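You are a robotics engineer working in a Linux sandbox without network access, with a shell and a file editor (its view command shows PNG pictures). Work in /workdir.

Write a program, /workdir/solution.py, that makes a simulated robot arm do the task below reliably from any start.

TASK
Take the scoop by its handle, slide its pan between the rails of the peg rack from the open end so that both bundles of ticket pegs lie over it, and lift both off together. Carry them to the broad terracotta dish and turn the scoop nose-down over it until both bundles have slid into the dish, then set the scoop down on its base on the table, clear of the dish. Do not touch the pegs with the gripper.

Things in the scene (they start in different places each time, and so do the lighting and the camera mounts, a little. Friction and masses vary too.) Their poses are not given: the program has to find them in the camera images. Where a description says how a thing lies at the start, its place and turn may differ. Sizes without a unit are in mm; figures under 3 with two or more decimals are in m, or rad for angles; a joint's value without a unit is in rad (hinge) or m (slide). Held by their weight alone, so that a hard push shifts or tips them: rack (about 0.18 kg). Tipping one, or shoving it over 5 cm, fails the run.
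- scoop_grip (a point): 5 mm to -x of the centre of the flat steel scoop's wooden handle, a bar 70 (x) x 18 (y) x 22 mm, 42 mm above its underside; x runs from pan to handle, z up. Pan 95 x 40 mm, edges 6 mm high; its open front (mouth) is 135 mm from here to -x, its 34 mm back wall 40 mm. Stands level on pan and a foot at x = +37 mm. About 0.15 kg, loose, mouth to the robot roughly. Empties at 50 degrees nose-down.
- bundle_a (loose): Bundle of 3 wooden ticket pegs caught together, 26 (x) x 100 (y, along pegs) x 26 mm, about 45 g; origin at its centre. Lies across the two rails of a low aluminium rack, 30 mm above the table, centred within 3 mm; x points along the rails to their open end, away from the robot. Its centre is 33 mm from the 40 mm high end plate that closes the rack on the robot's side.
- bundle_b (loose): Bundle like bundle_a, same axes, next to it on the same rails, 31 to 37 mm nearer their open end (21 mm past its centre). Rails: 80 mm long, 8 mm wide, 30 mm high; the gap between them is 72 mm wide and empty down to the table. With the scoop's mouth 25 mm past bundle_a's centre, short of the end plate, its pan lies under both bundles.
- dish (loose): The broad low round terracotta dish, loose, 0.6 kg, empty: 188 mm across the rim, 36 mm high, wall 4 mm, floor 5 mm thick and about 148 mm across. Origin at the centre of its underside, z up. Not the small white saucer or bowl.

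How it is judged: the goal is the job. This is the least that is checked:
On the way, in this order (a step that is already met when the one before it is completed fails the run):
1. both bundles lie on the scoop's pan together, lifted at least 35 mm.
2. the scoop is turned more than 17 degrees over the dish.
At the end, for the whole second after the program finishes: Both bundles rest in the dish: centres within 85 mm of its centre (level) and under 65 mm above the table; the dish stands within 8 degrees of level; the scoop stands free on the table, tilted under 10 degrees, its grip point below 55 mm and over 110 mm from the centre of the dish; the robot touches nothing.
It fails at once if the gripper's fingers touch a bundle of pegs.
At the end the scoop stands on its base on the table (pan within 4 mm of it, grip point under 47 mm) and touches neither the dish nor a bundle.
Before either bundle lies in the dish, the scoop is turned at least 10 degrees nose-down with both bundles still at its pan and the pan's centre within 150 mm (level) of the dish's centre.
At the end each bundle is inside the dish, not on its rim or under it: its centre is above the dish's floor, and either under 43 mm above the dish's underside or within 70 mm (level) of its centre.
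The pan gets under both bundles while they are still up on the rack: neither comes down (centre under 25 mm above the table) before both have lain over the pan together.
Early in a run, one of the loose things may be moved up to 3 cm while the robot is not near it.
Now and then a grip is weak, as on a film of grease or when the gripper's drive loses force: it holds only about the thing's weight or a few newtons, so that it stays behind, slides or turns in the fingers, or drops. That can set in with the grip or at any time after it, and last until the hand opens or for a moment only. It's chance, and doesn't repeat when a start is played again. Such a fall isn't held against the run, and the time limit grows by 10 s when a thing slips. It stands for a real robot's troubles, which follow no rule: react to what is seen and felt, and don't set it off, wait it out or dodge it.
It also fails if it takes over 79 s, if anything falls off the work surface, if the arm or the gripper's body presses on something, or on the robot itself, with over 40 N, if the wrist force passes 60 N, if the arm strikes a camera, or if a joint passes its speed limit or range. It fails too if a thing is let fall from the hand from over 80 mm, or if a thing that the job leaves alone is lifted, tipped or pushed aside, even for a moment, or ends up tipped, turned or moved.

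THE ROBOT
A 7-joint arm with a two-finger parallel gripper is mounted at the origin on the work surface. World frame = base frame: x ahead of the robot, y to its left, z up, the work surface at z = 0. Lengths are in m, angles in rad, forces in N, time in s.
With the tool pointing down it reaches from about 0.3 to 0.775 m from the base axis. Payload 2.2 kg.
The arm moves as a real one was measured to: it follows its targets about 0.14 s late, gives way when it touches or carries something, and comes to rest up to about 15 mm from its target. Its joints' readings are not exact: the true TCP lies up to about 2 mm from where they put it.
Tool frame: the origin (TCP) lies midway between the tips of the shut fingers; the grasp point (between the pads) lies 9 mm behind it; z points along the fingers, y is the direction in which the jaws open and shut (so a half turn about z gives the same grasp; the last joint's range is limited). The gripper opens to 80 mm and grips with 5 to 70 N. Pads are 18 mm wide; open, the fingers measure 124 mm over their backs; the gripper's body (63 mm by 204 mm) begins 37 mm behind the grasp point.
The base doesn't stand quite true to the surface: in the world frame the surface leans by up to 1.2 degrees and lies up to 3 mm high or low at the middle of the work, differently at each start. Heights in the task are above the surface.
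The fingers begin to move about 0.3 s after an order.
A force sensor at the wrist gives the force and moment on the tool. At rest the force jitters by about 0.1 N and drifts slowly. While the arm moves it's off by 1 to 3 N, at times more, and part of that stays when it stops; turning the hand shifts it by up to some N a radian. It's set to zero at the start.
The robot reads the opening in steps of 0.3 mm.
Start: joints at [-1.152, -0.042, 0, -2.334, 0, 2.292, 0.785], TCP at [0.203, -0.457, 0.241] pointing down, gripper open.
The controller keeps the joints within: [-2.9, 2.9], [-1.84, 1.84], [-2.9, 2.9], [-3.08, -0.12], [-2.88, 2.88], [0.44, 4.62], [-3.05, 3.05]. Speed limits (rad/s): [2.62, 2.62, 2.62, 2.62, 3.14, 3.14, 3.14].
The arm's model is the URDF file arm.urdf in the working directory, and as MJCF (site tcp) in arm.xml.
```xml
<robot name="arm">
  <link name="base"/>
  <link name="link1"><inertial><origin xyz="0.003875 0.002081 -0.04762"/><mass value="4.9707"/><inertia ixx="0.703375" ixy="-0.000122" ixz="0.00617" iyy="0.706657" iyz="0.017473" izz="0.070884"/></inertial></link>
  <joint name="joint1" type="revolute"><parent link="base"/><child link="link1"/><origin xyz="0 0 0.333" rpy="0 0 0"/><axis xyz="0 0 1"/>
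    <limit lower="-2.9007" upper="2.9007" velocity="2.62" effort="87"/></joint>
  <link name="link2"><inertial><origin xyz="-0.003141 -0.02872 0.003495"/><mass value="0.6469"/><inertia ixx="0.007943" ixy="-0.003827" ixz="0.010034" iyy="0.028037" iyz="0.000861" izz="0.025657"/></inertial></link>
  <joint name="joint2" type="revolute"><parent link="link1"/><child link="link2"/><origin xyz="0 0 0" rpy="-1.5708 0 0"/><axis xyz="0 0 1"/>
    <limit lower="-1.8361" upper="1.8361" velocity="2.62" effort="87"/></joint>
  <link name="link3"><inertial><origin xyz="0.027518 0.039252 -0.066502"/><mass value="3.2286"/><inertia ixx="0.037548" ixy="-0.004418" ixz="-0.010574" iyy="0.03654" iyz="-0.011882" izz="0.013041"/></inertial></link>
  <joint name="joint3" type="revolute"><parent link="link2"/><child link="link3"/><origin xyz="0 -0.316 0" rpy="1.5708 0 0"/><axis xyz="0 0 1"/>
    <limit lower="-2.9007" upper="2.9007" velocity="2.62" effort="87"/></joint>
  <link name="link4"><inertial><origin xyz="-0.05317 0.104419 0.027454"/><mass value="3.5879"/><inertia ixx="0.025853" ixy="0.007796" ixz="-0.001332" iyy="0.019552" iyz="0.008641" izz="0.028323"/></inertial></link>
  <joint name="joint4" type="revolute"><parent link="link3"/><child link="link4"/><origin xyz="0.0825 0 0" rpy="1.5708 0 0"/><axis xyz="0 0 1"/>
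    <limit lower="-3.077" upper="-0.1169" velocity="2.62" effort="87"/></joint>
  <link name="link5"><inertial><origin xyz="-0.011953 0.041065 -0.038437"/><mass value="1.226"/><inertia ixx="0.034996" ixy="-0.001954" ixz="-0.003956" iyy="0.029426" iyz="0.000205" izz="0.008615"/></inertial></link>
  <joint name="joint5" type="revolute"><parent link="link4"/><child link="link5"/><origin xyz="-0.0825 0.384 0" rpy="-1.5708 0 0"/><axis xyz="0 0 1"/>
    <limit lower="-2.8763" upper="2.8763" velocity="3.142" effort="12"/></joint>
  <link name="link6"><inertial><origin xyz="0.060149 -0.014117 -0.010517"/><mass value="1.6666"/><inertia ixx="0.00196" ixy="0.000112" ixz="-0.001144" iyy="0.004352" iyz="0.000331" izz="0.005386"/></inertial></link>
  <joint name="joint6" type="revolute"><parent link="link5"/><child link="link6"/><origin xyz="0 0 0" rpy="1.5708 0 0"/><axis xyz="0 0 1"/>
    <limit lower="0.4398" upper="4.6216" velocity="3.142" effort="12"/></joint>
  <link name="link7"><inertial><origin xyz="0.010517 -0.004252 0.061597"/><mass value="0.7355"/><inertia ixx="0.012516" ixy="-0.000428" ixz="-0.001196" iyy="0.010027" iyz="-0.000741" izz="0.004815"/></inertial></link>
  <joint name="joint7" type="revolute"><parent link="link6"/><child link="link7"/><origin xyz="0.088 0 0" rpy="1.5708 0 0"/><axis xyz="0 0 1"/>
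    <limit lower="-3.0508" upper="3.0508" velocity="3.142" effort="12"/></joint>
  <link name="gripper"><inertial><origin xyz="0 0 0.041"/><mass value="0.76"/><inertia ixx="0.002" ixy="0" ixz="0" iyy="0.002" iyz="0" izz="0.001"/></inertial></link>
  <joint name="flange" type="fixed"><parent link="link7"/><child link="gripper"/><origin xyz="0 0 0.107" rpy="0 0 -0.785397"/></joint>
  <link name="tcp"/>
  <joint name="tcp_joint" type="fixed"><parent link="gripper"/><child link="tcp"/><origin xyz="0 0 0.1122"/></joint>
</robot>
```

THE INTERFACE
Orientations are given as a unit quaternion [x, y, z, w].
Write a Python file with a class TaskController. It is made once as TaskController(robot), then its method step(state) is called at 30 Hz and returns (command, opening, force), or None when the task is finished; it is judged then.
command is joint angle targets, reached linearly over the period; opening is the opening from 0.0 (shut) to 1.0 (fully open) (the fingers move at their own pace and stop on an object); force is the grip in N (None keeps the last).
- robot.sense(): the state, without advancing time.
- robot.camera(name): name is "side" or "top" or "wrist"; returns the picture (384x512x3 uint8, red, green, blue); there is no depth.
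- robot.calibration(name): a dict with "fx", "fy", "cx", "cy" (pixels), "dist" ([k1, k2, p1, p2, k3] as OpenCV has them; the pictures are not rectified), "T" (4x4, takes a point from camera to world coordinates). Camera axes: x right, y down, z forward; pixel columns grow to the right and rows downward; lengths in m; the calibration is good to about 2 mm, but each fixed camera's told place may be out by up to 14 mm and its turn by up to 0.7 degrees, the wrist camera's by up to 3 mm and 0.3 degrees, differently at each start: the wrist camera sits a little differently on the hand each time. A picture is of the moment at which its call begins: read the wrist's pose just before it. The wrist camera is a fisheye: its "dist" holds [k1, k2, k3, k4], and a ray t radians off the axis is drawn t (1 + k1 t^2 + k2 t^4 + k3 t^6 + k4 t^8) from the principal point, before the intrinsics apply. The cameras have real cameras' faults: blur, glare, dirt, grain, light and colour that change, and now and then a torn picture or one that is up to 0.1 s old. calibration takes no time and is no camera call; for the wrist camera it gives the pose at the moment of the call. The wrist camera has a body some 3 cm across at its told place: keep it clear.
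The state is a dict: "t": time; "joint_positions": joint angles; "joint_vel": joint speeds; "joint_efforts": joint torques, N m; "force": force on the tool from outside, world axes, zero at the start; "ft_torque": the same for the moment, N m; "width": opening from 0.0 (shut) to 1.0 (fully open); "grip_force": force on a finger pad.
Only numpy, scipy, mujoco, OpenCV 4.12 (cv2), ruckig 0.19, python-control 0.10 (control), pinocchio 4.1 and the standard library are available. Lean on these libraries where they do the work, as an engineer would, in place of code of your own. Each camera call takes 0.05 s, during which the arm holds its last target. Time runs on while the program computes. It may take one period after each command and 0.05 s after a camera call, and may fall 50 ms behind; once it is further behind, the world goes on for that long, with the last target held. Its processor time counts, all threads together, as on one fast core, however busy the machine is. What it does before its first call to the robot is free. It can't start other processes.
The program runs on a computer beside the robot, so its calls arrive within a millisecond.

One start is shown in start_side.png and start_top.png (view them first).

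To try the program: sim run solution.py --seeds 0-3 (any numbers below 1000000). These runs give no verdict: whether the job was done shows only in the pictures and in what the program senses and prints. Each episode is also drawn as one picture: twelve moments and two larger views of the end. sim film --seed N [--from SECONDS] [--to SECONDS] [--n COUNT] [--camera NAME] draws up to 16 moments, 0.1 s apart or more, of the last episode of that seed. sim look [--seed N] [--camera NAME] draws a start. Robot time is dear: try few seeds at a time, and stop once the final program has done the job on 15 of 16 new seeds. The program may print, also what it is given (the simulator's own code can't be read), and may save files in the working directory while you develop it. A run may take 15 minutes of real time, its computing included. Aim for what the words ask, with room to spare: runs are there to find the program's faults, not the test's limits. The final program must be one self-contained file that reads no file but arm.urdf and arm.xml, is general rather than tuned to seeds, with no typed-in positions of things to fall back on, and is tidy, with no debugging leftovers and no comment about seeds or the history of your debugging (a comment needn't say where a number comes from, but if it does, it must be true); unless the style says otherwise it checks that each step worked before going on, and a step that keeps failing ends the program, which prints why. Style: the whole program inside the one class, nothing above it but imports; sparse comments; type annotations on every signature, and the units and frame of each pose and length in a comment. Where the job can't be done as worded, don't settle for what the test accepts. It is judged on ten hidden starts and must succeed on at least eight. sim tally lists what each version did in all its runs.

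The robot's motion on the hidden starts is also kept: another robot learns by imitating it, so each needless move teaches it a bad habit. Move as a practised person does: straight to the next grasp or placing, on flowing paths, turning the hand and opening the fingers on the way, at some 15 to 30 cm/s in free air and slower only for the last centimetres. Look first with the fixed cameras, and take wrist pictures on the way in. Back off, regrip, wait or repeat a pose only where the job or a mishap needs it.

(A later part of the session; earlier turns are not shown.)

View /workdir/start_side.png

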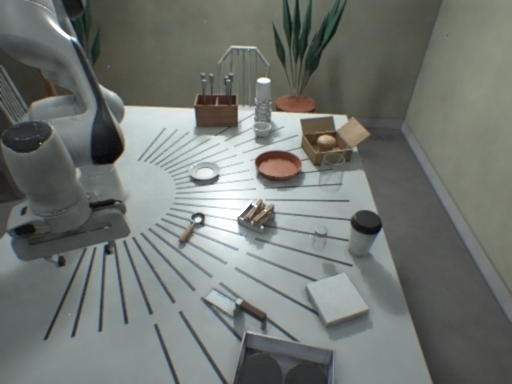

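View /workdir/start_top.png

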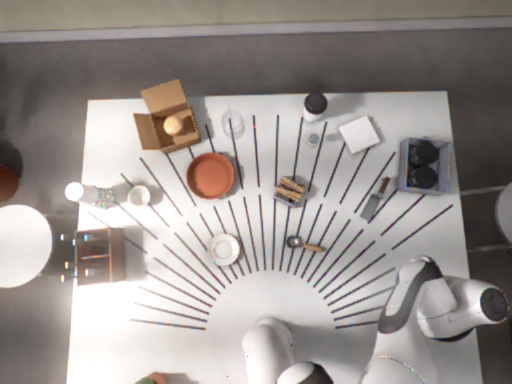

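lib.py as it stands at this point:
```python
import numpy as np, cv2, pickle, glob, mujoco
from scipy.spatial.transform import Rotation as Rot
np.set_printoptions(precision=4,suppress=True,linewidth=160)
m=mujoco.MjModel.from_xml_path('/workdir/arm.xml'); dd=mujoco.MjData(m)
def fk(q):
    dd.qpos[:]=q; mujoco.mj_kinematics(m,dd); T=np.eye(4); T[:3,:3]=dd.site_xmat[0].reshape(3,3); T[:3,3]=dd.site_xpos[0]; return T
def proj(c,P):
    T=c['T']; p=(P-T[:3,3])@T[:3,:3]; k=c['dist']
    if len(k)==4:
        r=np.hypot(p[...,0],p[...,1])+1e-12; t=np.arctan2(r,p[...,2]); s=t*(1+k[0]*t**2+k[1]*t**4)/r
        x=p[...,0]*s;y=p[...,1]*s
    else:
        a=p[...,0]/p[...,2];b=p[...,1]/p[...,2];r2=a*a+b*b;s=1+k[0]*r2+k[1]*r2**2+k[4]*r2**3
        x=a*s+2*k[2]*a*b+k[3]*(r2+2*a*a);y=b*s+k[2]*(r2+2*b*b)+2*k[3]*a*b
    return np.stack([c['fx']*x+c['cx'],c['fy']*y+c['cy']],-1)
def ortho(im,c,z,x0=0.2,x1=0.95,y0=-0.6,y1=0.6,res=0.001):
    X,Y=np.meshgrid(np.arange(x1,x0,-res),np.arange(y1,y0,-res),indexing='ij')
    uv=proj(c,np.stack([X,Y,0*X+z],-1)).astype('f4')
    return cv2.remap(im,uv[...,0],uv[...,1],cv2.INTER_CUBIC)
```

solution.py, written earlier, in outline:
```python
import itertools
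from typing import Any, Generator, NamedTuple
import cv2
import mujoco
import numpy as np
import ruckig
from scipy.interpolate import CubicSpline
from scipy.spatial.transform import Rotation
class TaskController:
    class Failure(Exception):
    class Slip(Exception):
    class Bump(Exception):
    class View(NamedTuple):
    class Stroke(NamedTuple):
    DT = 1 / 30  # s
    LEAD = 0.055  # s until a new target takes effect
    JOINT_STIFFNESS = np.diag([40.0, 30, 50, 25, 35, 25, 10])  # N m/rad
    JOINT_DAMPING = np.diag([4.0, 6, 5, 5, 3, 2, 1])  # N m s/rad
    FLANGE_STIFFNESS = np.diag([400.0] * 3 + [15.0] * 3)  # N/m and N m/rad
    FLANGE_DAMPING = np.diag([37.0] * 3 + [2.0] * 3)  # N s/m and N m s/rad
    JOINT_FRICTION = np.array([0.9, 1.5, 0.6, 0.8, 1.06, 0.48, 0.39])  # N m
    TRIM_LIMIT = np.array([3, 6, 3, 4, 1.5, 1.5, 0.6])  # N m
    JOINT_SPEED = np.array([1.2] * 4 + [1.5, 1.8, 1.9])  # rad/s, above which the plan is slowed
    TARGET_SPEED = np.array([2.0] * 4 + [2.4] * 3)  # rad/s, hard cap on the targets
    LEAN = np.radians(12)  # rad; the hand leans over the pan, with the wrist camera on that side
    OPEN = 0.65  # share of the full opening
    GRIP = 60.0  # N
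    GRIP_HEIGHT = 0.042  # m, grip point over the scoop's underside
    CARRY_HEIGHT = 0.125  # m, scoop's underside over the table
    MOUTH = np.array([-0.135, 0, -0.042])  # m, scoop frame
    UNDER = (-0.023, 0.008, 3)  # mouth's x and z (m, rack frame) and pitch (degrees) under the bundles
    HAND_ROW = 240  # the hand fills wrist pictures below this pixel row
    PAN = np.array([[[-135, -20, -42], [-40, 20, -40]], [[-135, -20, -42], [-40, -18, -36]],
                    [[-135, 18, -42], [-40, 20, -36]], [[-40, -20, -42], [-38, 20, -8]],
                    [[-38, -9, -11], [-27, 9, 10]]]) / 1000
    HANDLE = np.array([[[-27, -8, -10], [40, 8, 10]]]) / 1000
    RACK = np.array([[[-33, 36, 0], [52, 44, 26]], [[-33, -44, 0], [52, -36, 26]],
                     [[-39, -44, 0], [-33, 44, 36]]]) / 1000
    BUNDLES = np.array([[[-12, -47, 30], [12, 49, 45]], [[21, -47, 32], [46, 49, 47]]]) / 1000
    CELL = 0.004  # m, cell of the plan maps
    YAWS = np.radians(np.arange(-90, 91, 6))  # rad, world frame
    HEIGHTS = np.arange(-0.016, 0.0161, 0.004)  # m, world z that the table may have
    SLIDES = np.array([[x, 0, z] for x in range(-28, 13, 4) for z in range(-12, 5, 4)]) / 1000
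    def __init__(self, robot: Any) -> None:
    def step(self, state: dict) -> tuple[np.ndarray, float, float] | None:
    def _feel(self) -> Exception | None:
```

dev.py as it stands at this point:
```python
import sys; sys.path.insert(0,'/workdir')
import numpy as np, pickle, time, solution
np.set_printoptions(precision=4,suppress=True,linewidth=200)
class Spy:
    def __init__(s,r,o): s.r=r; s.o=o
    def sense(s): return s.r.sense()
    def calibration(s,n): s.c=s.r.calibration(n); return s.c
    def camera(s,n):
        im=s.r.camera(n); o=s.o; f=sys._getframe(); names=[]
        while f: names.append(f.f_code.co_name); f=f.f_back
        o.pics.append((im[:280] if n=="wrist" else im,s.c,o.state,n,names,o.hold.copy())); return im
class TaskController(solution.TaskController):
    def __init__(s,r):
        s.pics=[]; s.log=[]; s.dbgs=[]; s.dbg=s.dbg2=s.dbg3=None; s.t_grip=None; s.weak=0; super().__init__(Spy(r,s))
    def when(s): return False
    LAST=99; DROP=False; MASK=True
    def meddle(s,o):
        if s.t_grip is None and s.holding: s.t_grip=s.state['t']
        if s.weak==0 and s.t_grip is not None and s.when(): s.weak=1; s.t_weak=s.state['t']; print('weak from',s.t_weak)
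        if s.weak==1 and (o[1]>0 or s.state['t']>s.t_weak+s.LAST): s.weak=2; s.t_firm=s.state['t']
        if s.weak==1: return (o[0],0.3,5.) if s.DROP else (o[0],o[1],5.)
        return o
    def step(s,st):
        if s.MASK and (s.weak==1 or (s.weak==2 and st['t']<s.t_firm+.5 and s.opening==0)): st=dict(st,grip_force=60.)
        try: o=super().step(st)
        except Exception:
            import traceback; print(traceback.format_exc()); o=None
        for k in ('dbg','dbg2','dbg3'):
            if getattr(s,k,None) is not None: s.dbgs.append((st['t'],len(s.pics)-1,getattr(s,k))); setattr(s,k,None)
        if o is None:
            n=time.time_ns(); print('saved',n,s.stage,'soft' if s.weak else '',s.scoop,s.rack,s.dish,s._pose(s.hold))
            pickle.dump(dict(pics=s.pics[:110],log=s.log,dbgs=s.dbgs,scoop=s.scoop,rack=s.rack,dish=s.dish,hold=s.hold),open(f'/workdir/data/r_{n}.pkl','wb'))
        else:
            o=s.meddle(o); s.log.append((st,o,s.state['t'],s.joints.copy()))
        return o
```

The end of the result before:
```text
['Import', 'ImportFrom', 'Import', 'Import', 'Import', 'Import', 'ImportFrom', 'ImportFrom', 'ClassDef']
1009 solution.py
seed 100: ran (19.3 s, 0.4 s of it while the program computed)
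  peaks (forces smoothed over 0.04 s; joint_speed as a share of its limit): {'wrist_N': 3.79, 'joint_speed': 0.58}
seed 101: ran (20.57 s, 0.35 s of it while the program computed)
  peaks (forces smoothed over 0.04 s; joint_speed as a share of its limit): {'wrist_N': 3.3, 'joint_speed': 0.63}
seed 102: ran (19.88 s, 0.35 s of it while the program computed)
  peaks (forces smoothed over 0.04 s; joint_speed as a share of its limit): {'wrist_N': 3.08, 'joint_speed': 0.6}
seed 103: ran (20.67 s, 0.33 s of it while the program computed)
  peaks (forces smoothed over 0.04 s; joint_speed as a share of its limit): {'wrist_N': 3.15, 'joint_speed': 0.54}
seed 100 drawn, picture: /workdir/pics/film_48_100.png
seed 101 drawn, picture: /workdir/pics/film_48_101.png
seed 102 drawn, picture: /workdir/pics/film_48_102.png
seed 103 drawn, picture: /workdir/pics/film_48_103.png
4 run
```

```bash
cd /workdir && cat > ends.py <<'E'
import cv2,glob,sys,os,numpy as np
o=[]
for s in sys.argv[1:]:
    f=max(glob.glob(f'pics/film_*_{s}.png'),key=os.path.getmtime); im=cv2.imread(f)[675:]
    o.append(cv2.putText(np.hstack([im[:,150:450],im[:,600:]]),s,(5,40),0,1,(0,255,0),2))
o+=[o[0]*0]*(len(o)%2)
cv2.imwrite('/tmp/e.png',np.vstack([np.hstack(o[i:i+2]) for i in range(0,len(o),2)]))
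E
python ends.py 100 101 102 103; sim tally | tail -2
```

View /tmp/e.png

```text
version 14, dev_i.py: 1 runs, on seeds 10; peak wrist force 16 N, highest fall 2 mm, largest shift of a thing to be left alone 0 mm
version 15, solution.py as it stands: 4 runs, on seeds 100-103; peak wrist force 4 N, highest fall 46 mm, largest shift of a thing to be left alone 0 mm
```

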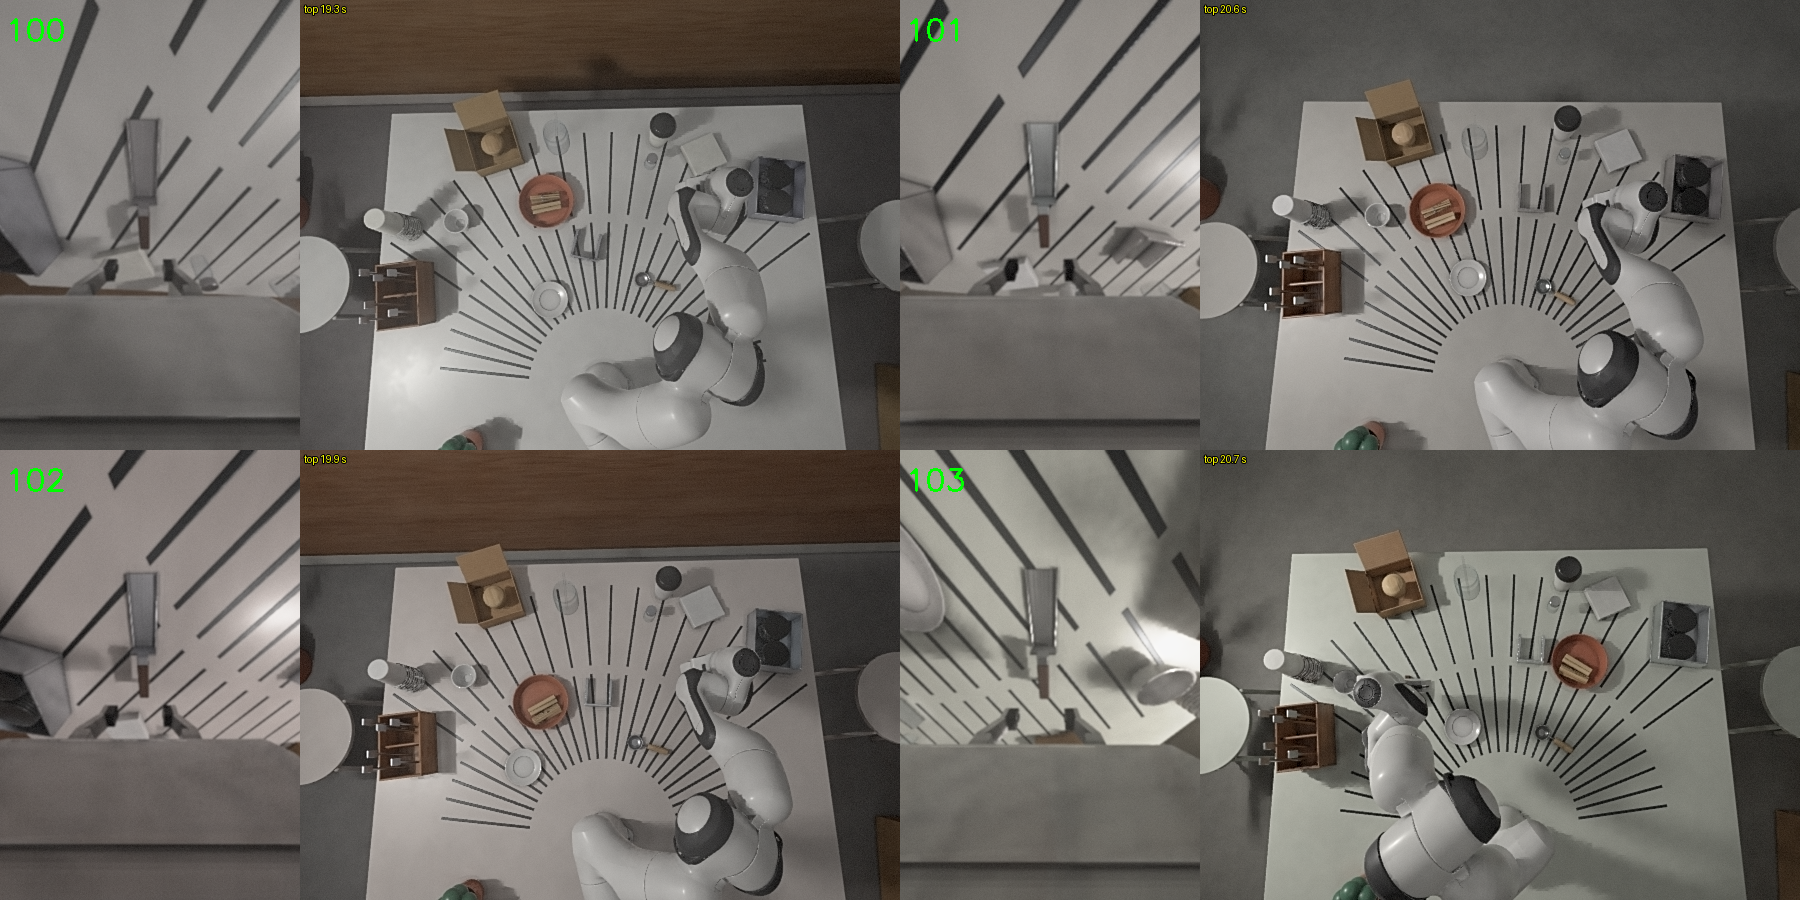

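```bash
cd /workdir && sim run solution.py --seeds 104-109 | grep -v drawn; python ends.py 104 105 106 107 108 109; sim tally | tail -1
```

View /tmp/e.png

```text
seed 104: ran (20.07 s, 0.36 s of it while the program computed)
  peaks (forces smoothed over 0.04 s; joint_speed as a share of its limit): {'wrist_N': 3.13, 'joint_speed': 0.55}
seed 105: ran (21.09 s, 0.33 s of it while the program computed)
  peaks (forces smoothed over 0.04 s; joint_speed as a share of its limit): {'wrist_N': 3.44, 'joint_speed': 0.54}
seed 106: ran (25.0 s, 0.35 s of it while the program computed)
  peaks (forces smoothed over 0.04 s; joint_speed as a share of its limit): {'wrist_N': 3.09, 'joint_speed': 0.54}
  printed:
    At 6.0 s the scoop has turned in the fingers
    Stopped at 23.7 s: the bundles are not both in the dish, and the scoop cannot lift them off the table
seed 107: ran (27.39 s, 0.38 s of it while the program computed)
  peaks (forces smoothed over 0.04 s; joint_speed as a share of its limit): {'wrist_N': 6.55, 'joint_speed': 0.61}
  printed:
    At 7.1 s the scoop has turned in the fingers
seed 108: ran (19.82 s, 0.24 s of it while the program computed)
  peaks (forces smoothed over 0.04 s; joint_speed as a share of its limit): {'wrist_N': 3.42, 'joint_speed': 0.54}
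seed 109: ran (21.36 s, 0.28 s of it while the program computed)
  peaks (forces smoothed over 0.04 s; joint_speed as a share of its limit): {'wrist_N': 3.14, 'joint_speed': 0.54}
6 run
version 15, solution.py as it stands: 10 runs, on seeds 100-109; peak wrist force 6 N, highest fall 46 mm, largest shift of a thing to be left alone 0 mm
```

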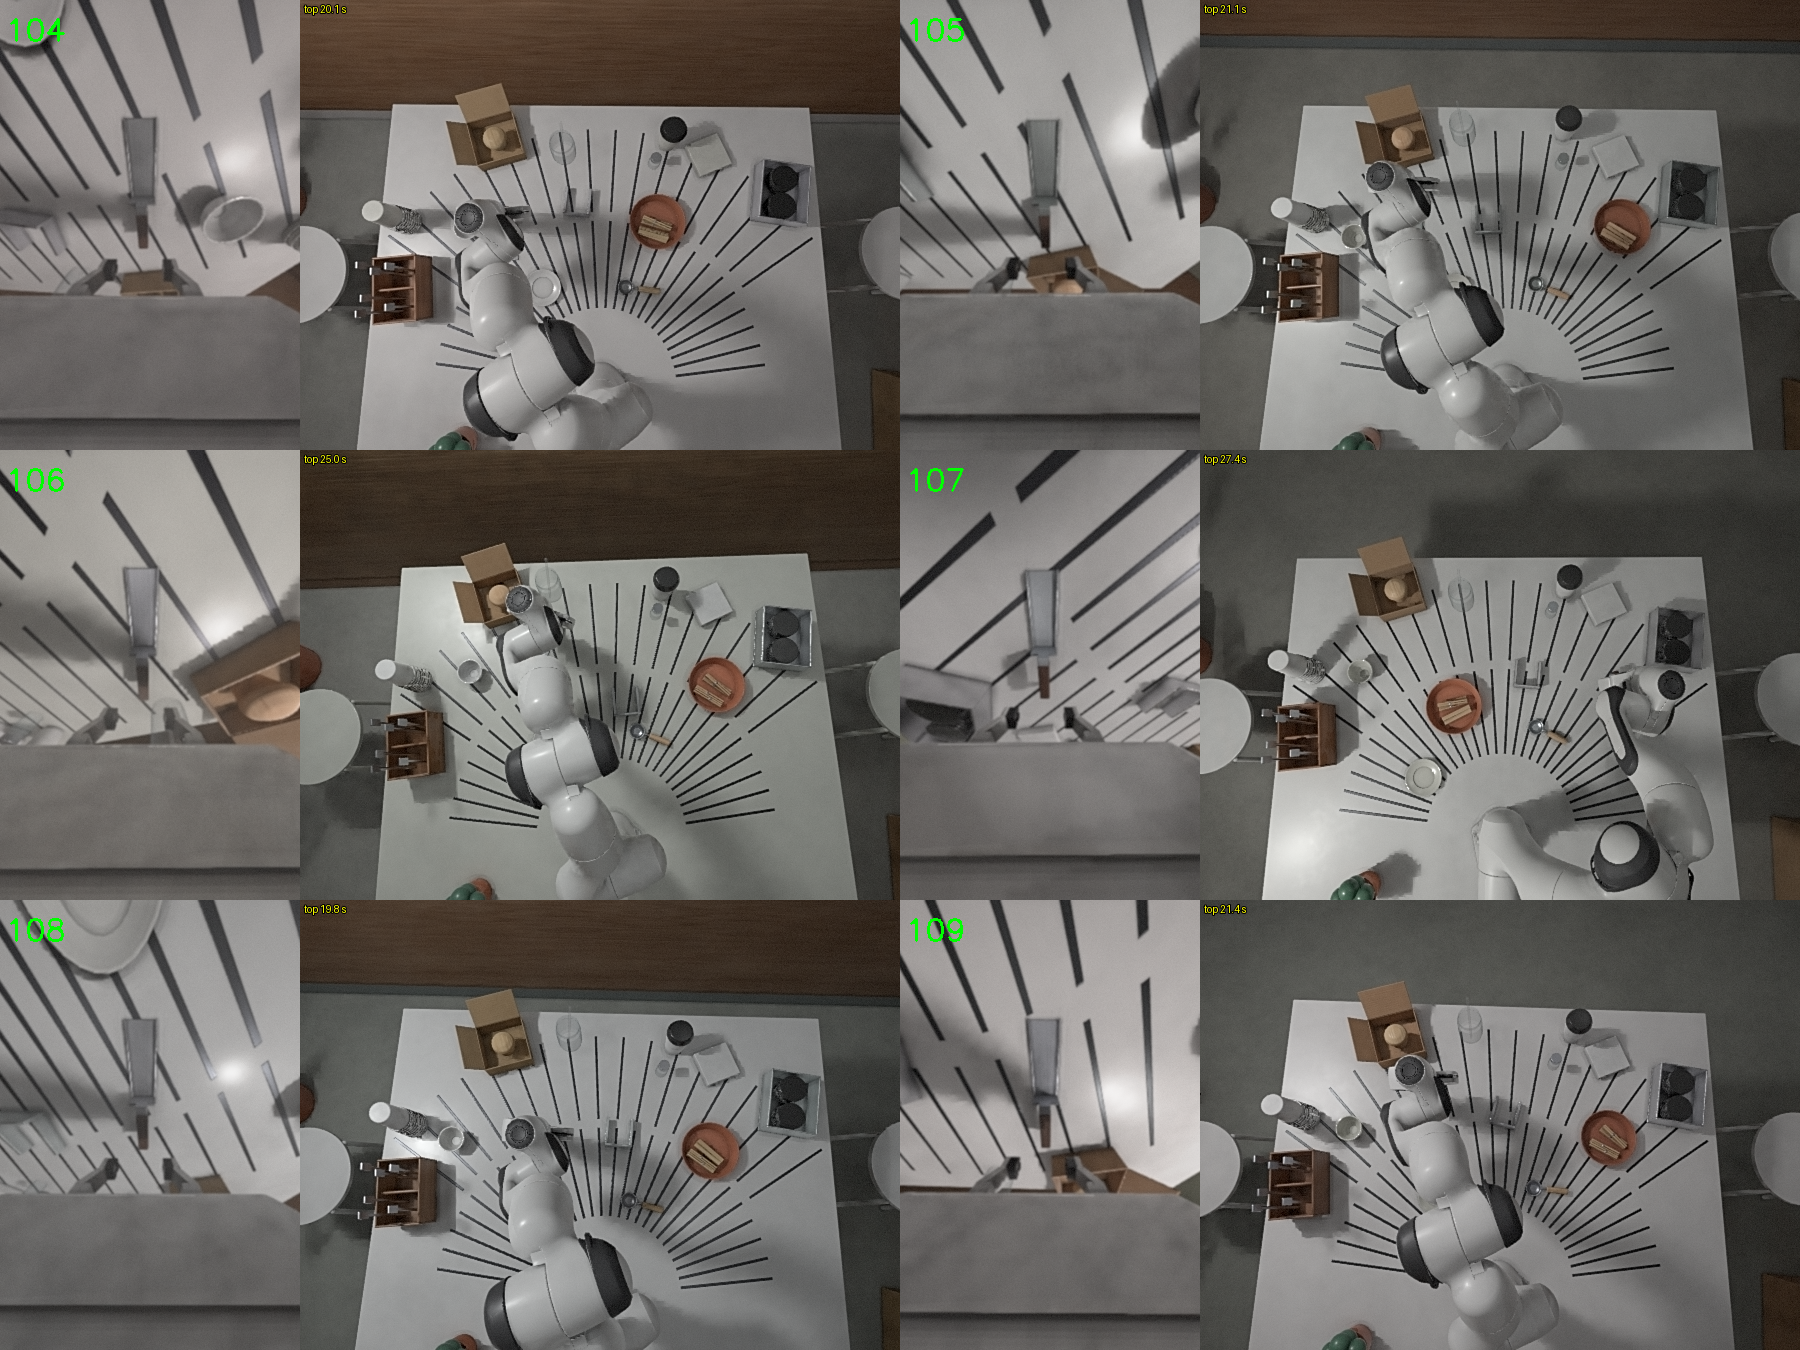

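```bash
cd /workdir && sim film --seed 106 --from 4.6 --to 8.5 --n 12 --camera wrist; sim film --seed 107 --from 5.5 --to 11 --n 12 --camera wrist; ls -t pics/part* | head -2; python - <<'E'
import cv2,glob,os,numpy as np
f=sorted(glob.glob('/workdir/pics/part*'),key=os.path.getmtime)[-2:]
cv2.imwrite('/tmp/f.png',np.vstack([cv2.imread(x) for x in f]))
E
sed -i 's/time, solution$/time, soldbg as solution/' dev.py; sim run dev.py --seeds 106-106
```

View /tmp/f.png

```text
picture: /workdir/pics/part_2_106.png
picture: /workdir/pics/part_3_107.png
pics/part_3_107.png
pics/part_2_106.png
seed 106: ran (19.86 s, 0.34 s of it while the program computed)
  peaks (forces smoothed over 0.04 s; joint_speed as a share of its limit): {'wrist_N': 3.11, 'joint_speed': 0.54}
  printed:
    Stopped at 18.6 s: the bundles are not both in the dish, and the scoop cannot lift them off the table
    saved 1799227140245013138 spilt  [ 0.6951  0.1837  0.0443 -0.377   0.      0.    ] [ 0.4189 -0.0662  0.0007  0.0563  0.      0.    ] [ 0.466 -0.372] [-0.0001  0.     -0.0006  0.      0.0004  0.    ]
seed 106 drawn, picture: /workdir/pics/film_55_106.png
1 run
```

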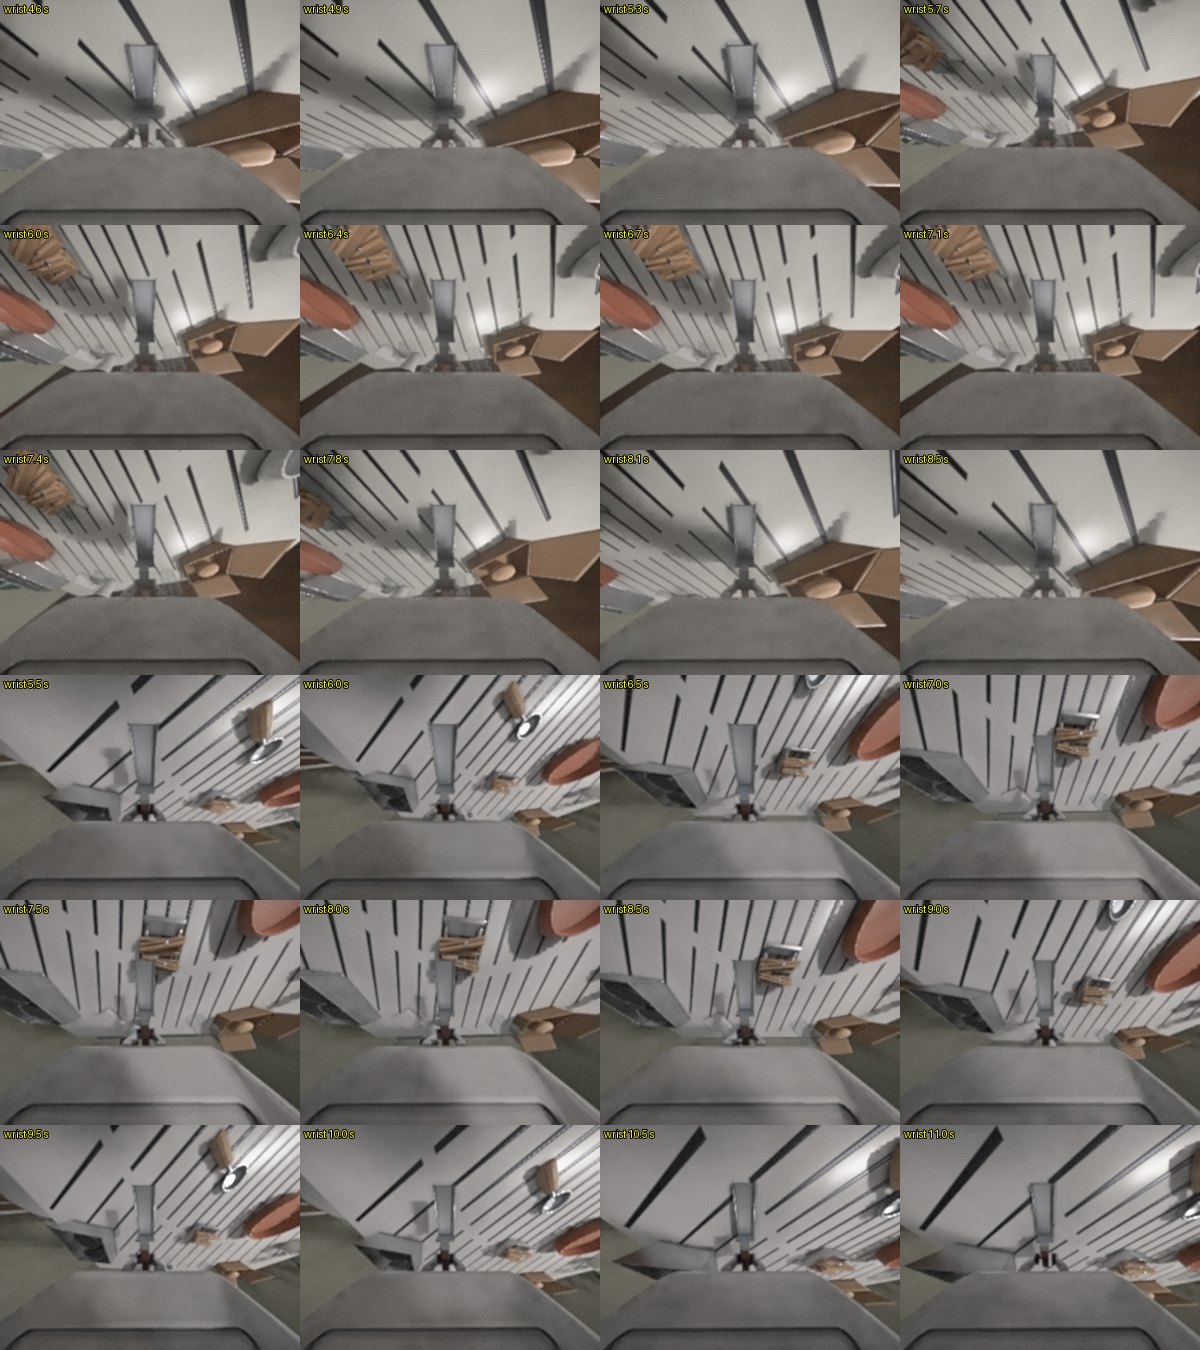

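```bash
cd /workdir && cat > off5.py <<'E'
from lib import *
import solution
c=solution.TaskController(None); T=[]
for f in sorted(glob.glob('data/r_*.pkl')):
    try: d=pickle.load(open(f,'rb'))
    except Exception: continue
    c.dish=d['dish']; out=[]
    for x in d.get('dbgs',[]):
        if x[2][0]!='indish' or x[1]>=len(d['pics']): continue
        im,cam,st,n,names,hold=d['pics'][x[1]]
        v=c.View(np.log(im.astype(np.float32)+8),cam,None)
        grid=c._grid(c.dish,.18,.18); plan=cv2.GaussianBlur(c._plan_map(v,grid,.025),(0,0),.7)
        red=plan[...,0]-1.5*plan[...,1]+.5*plan[...,2]; warm=plan[...,0]-plan[...,2]
        ins=c._near(grid,c.dish,.085); ratio=red/np.maximum(warm,1e-3)
        ref=np.percentile(ratio[ins],80)
        m=(ratio<0.55*ref)&(warm>.2)&ins
        m2=(c._wood(plan)>.25)&ins
        out.append((round(x[2][1]*1e4),round(m.sum()*.16),round(m2.sum()*.16),round(float(ref),2)))
        if len(out)==1: T.append(cv2.resize(np.vstack([np.clip(np.exp(plan)*180,0,255),np.dstack([m*255]*3),np.dstack([m2*255]*3)]).astype('u1'),None,fx=1.6,fy=1.6))
    print(f[-8:],out)
cv2.imwrite('/tmp/a.png',np.hstack(T)[...,::-1])
E
python off5.py
```

View /tmp/a.png

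```text
8127.pkl []
7134.pkl []
2871.pkl []
8914.pkl []
2626.pkl []
2736.pkl []
9244.pkl [(43, 46, 55, 0.68), (38, 40, 57, 0.68), (50, 49, 68, 0.64)]
8602.pkl [(0, 0, 0, 0.55), (0, 0, 0, 0.55), (46, 49, 56, 0.55), (50, 50, 61, 0.53)]
8556.pkl [(49, 42, 60, 0.49), (54, 48, 66, 0.5)]
0720.pkl [(52, 52, 64, 0.54), (45, 56, 65, 0.6)]
5108.pkl [(55, 52, 64, 0.6), (54, 54, 66, 0.61)]
6652.pkl [(54, 56, 60, 0.57), (60, 60, 66, 0.53)]
2626.pkl [(0, 0, 1, 0.47), (0, 0, 0, 0.47), (0, 0, 1, 0.47)]
5122.pkl [(54, 48, 69, 0.65), (61, 56, 79, 0.59)]
5005.pkl [(0, 0, 0, 0.48), (0, 0, 0, 0.47), (53, 50, 59, 0.47), (55, 52, 60, 0.46)]
9932.pkl [(30, 17, 48, 0.55), (25, 14, 71, 0.64), (42, 35, 87, 0.67)]
8634.pkl [(47, 43, 59, 0.63), (39, 25, 63, 0.61), (28, 21, 58, 0.65)]
0420.pkl [(45, 38, 58, 0.55), (47, 38, 62, 0.56), (38, 22, 59, 0.55)]
8744.pkl [(0, 0, 3, 0.63), (0, 0, 2, 0.64), (0, 0, 2, 0.62), (1, 1, 3, 0.61), (0, 0, 3, 0.6), (0, 0, 3, 0.59)]
3138.pkl [(32, 27, 44, 0.5), (34, 25, 46, 0.48)]
```

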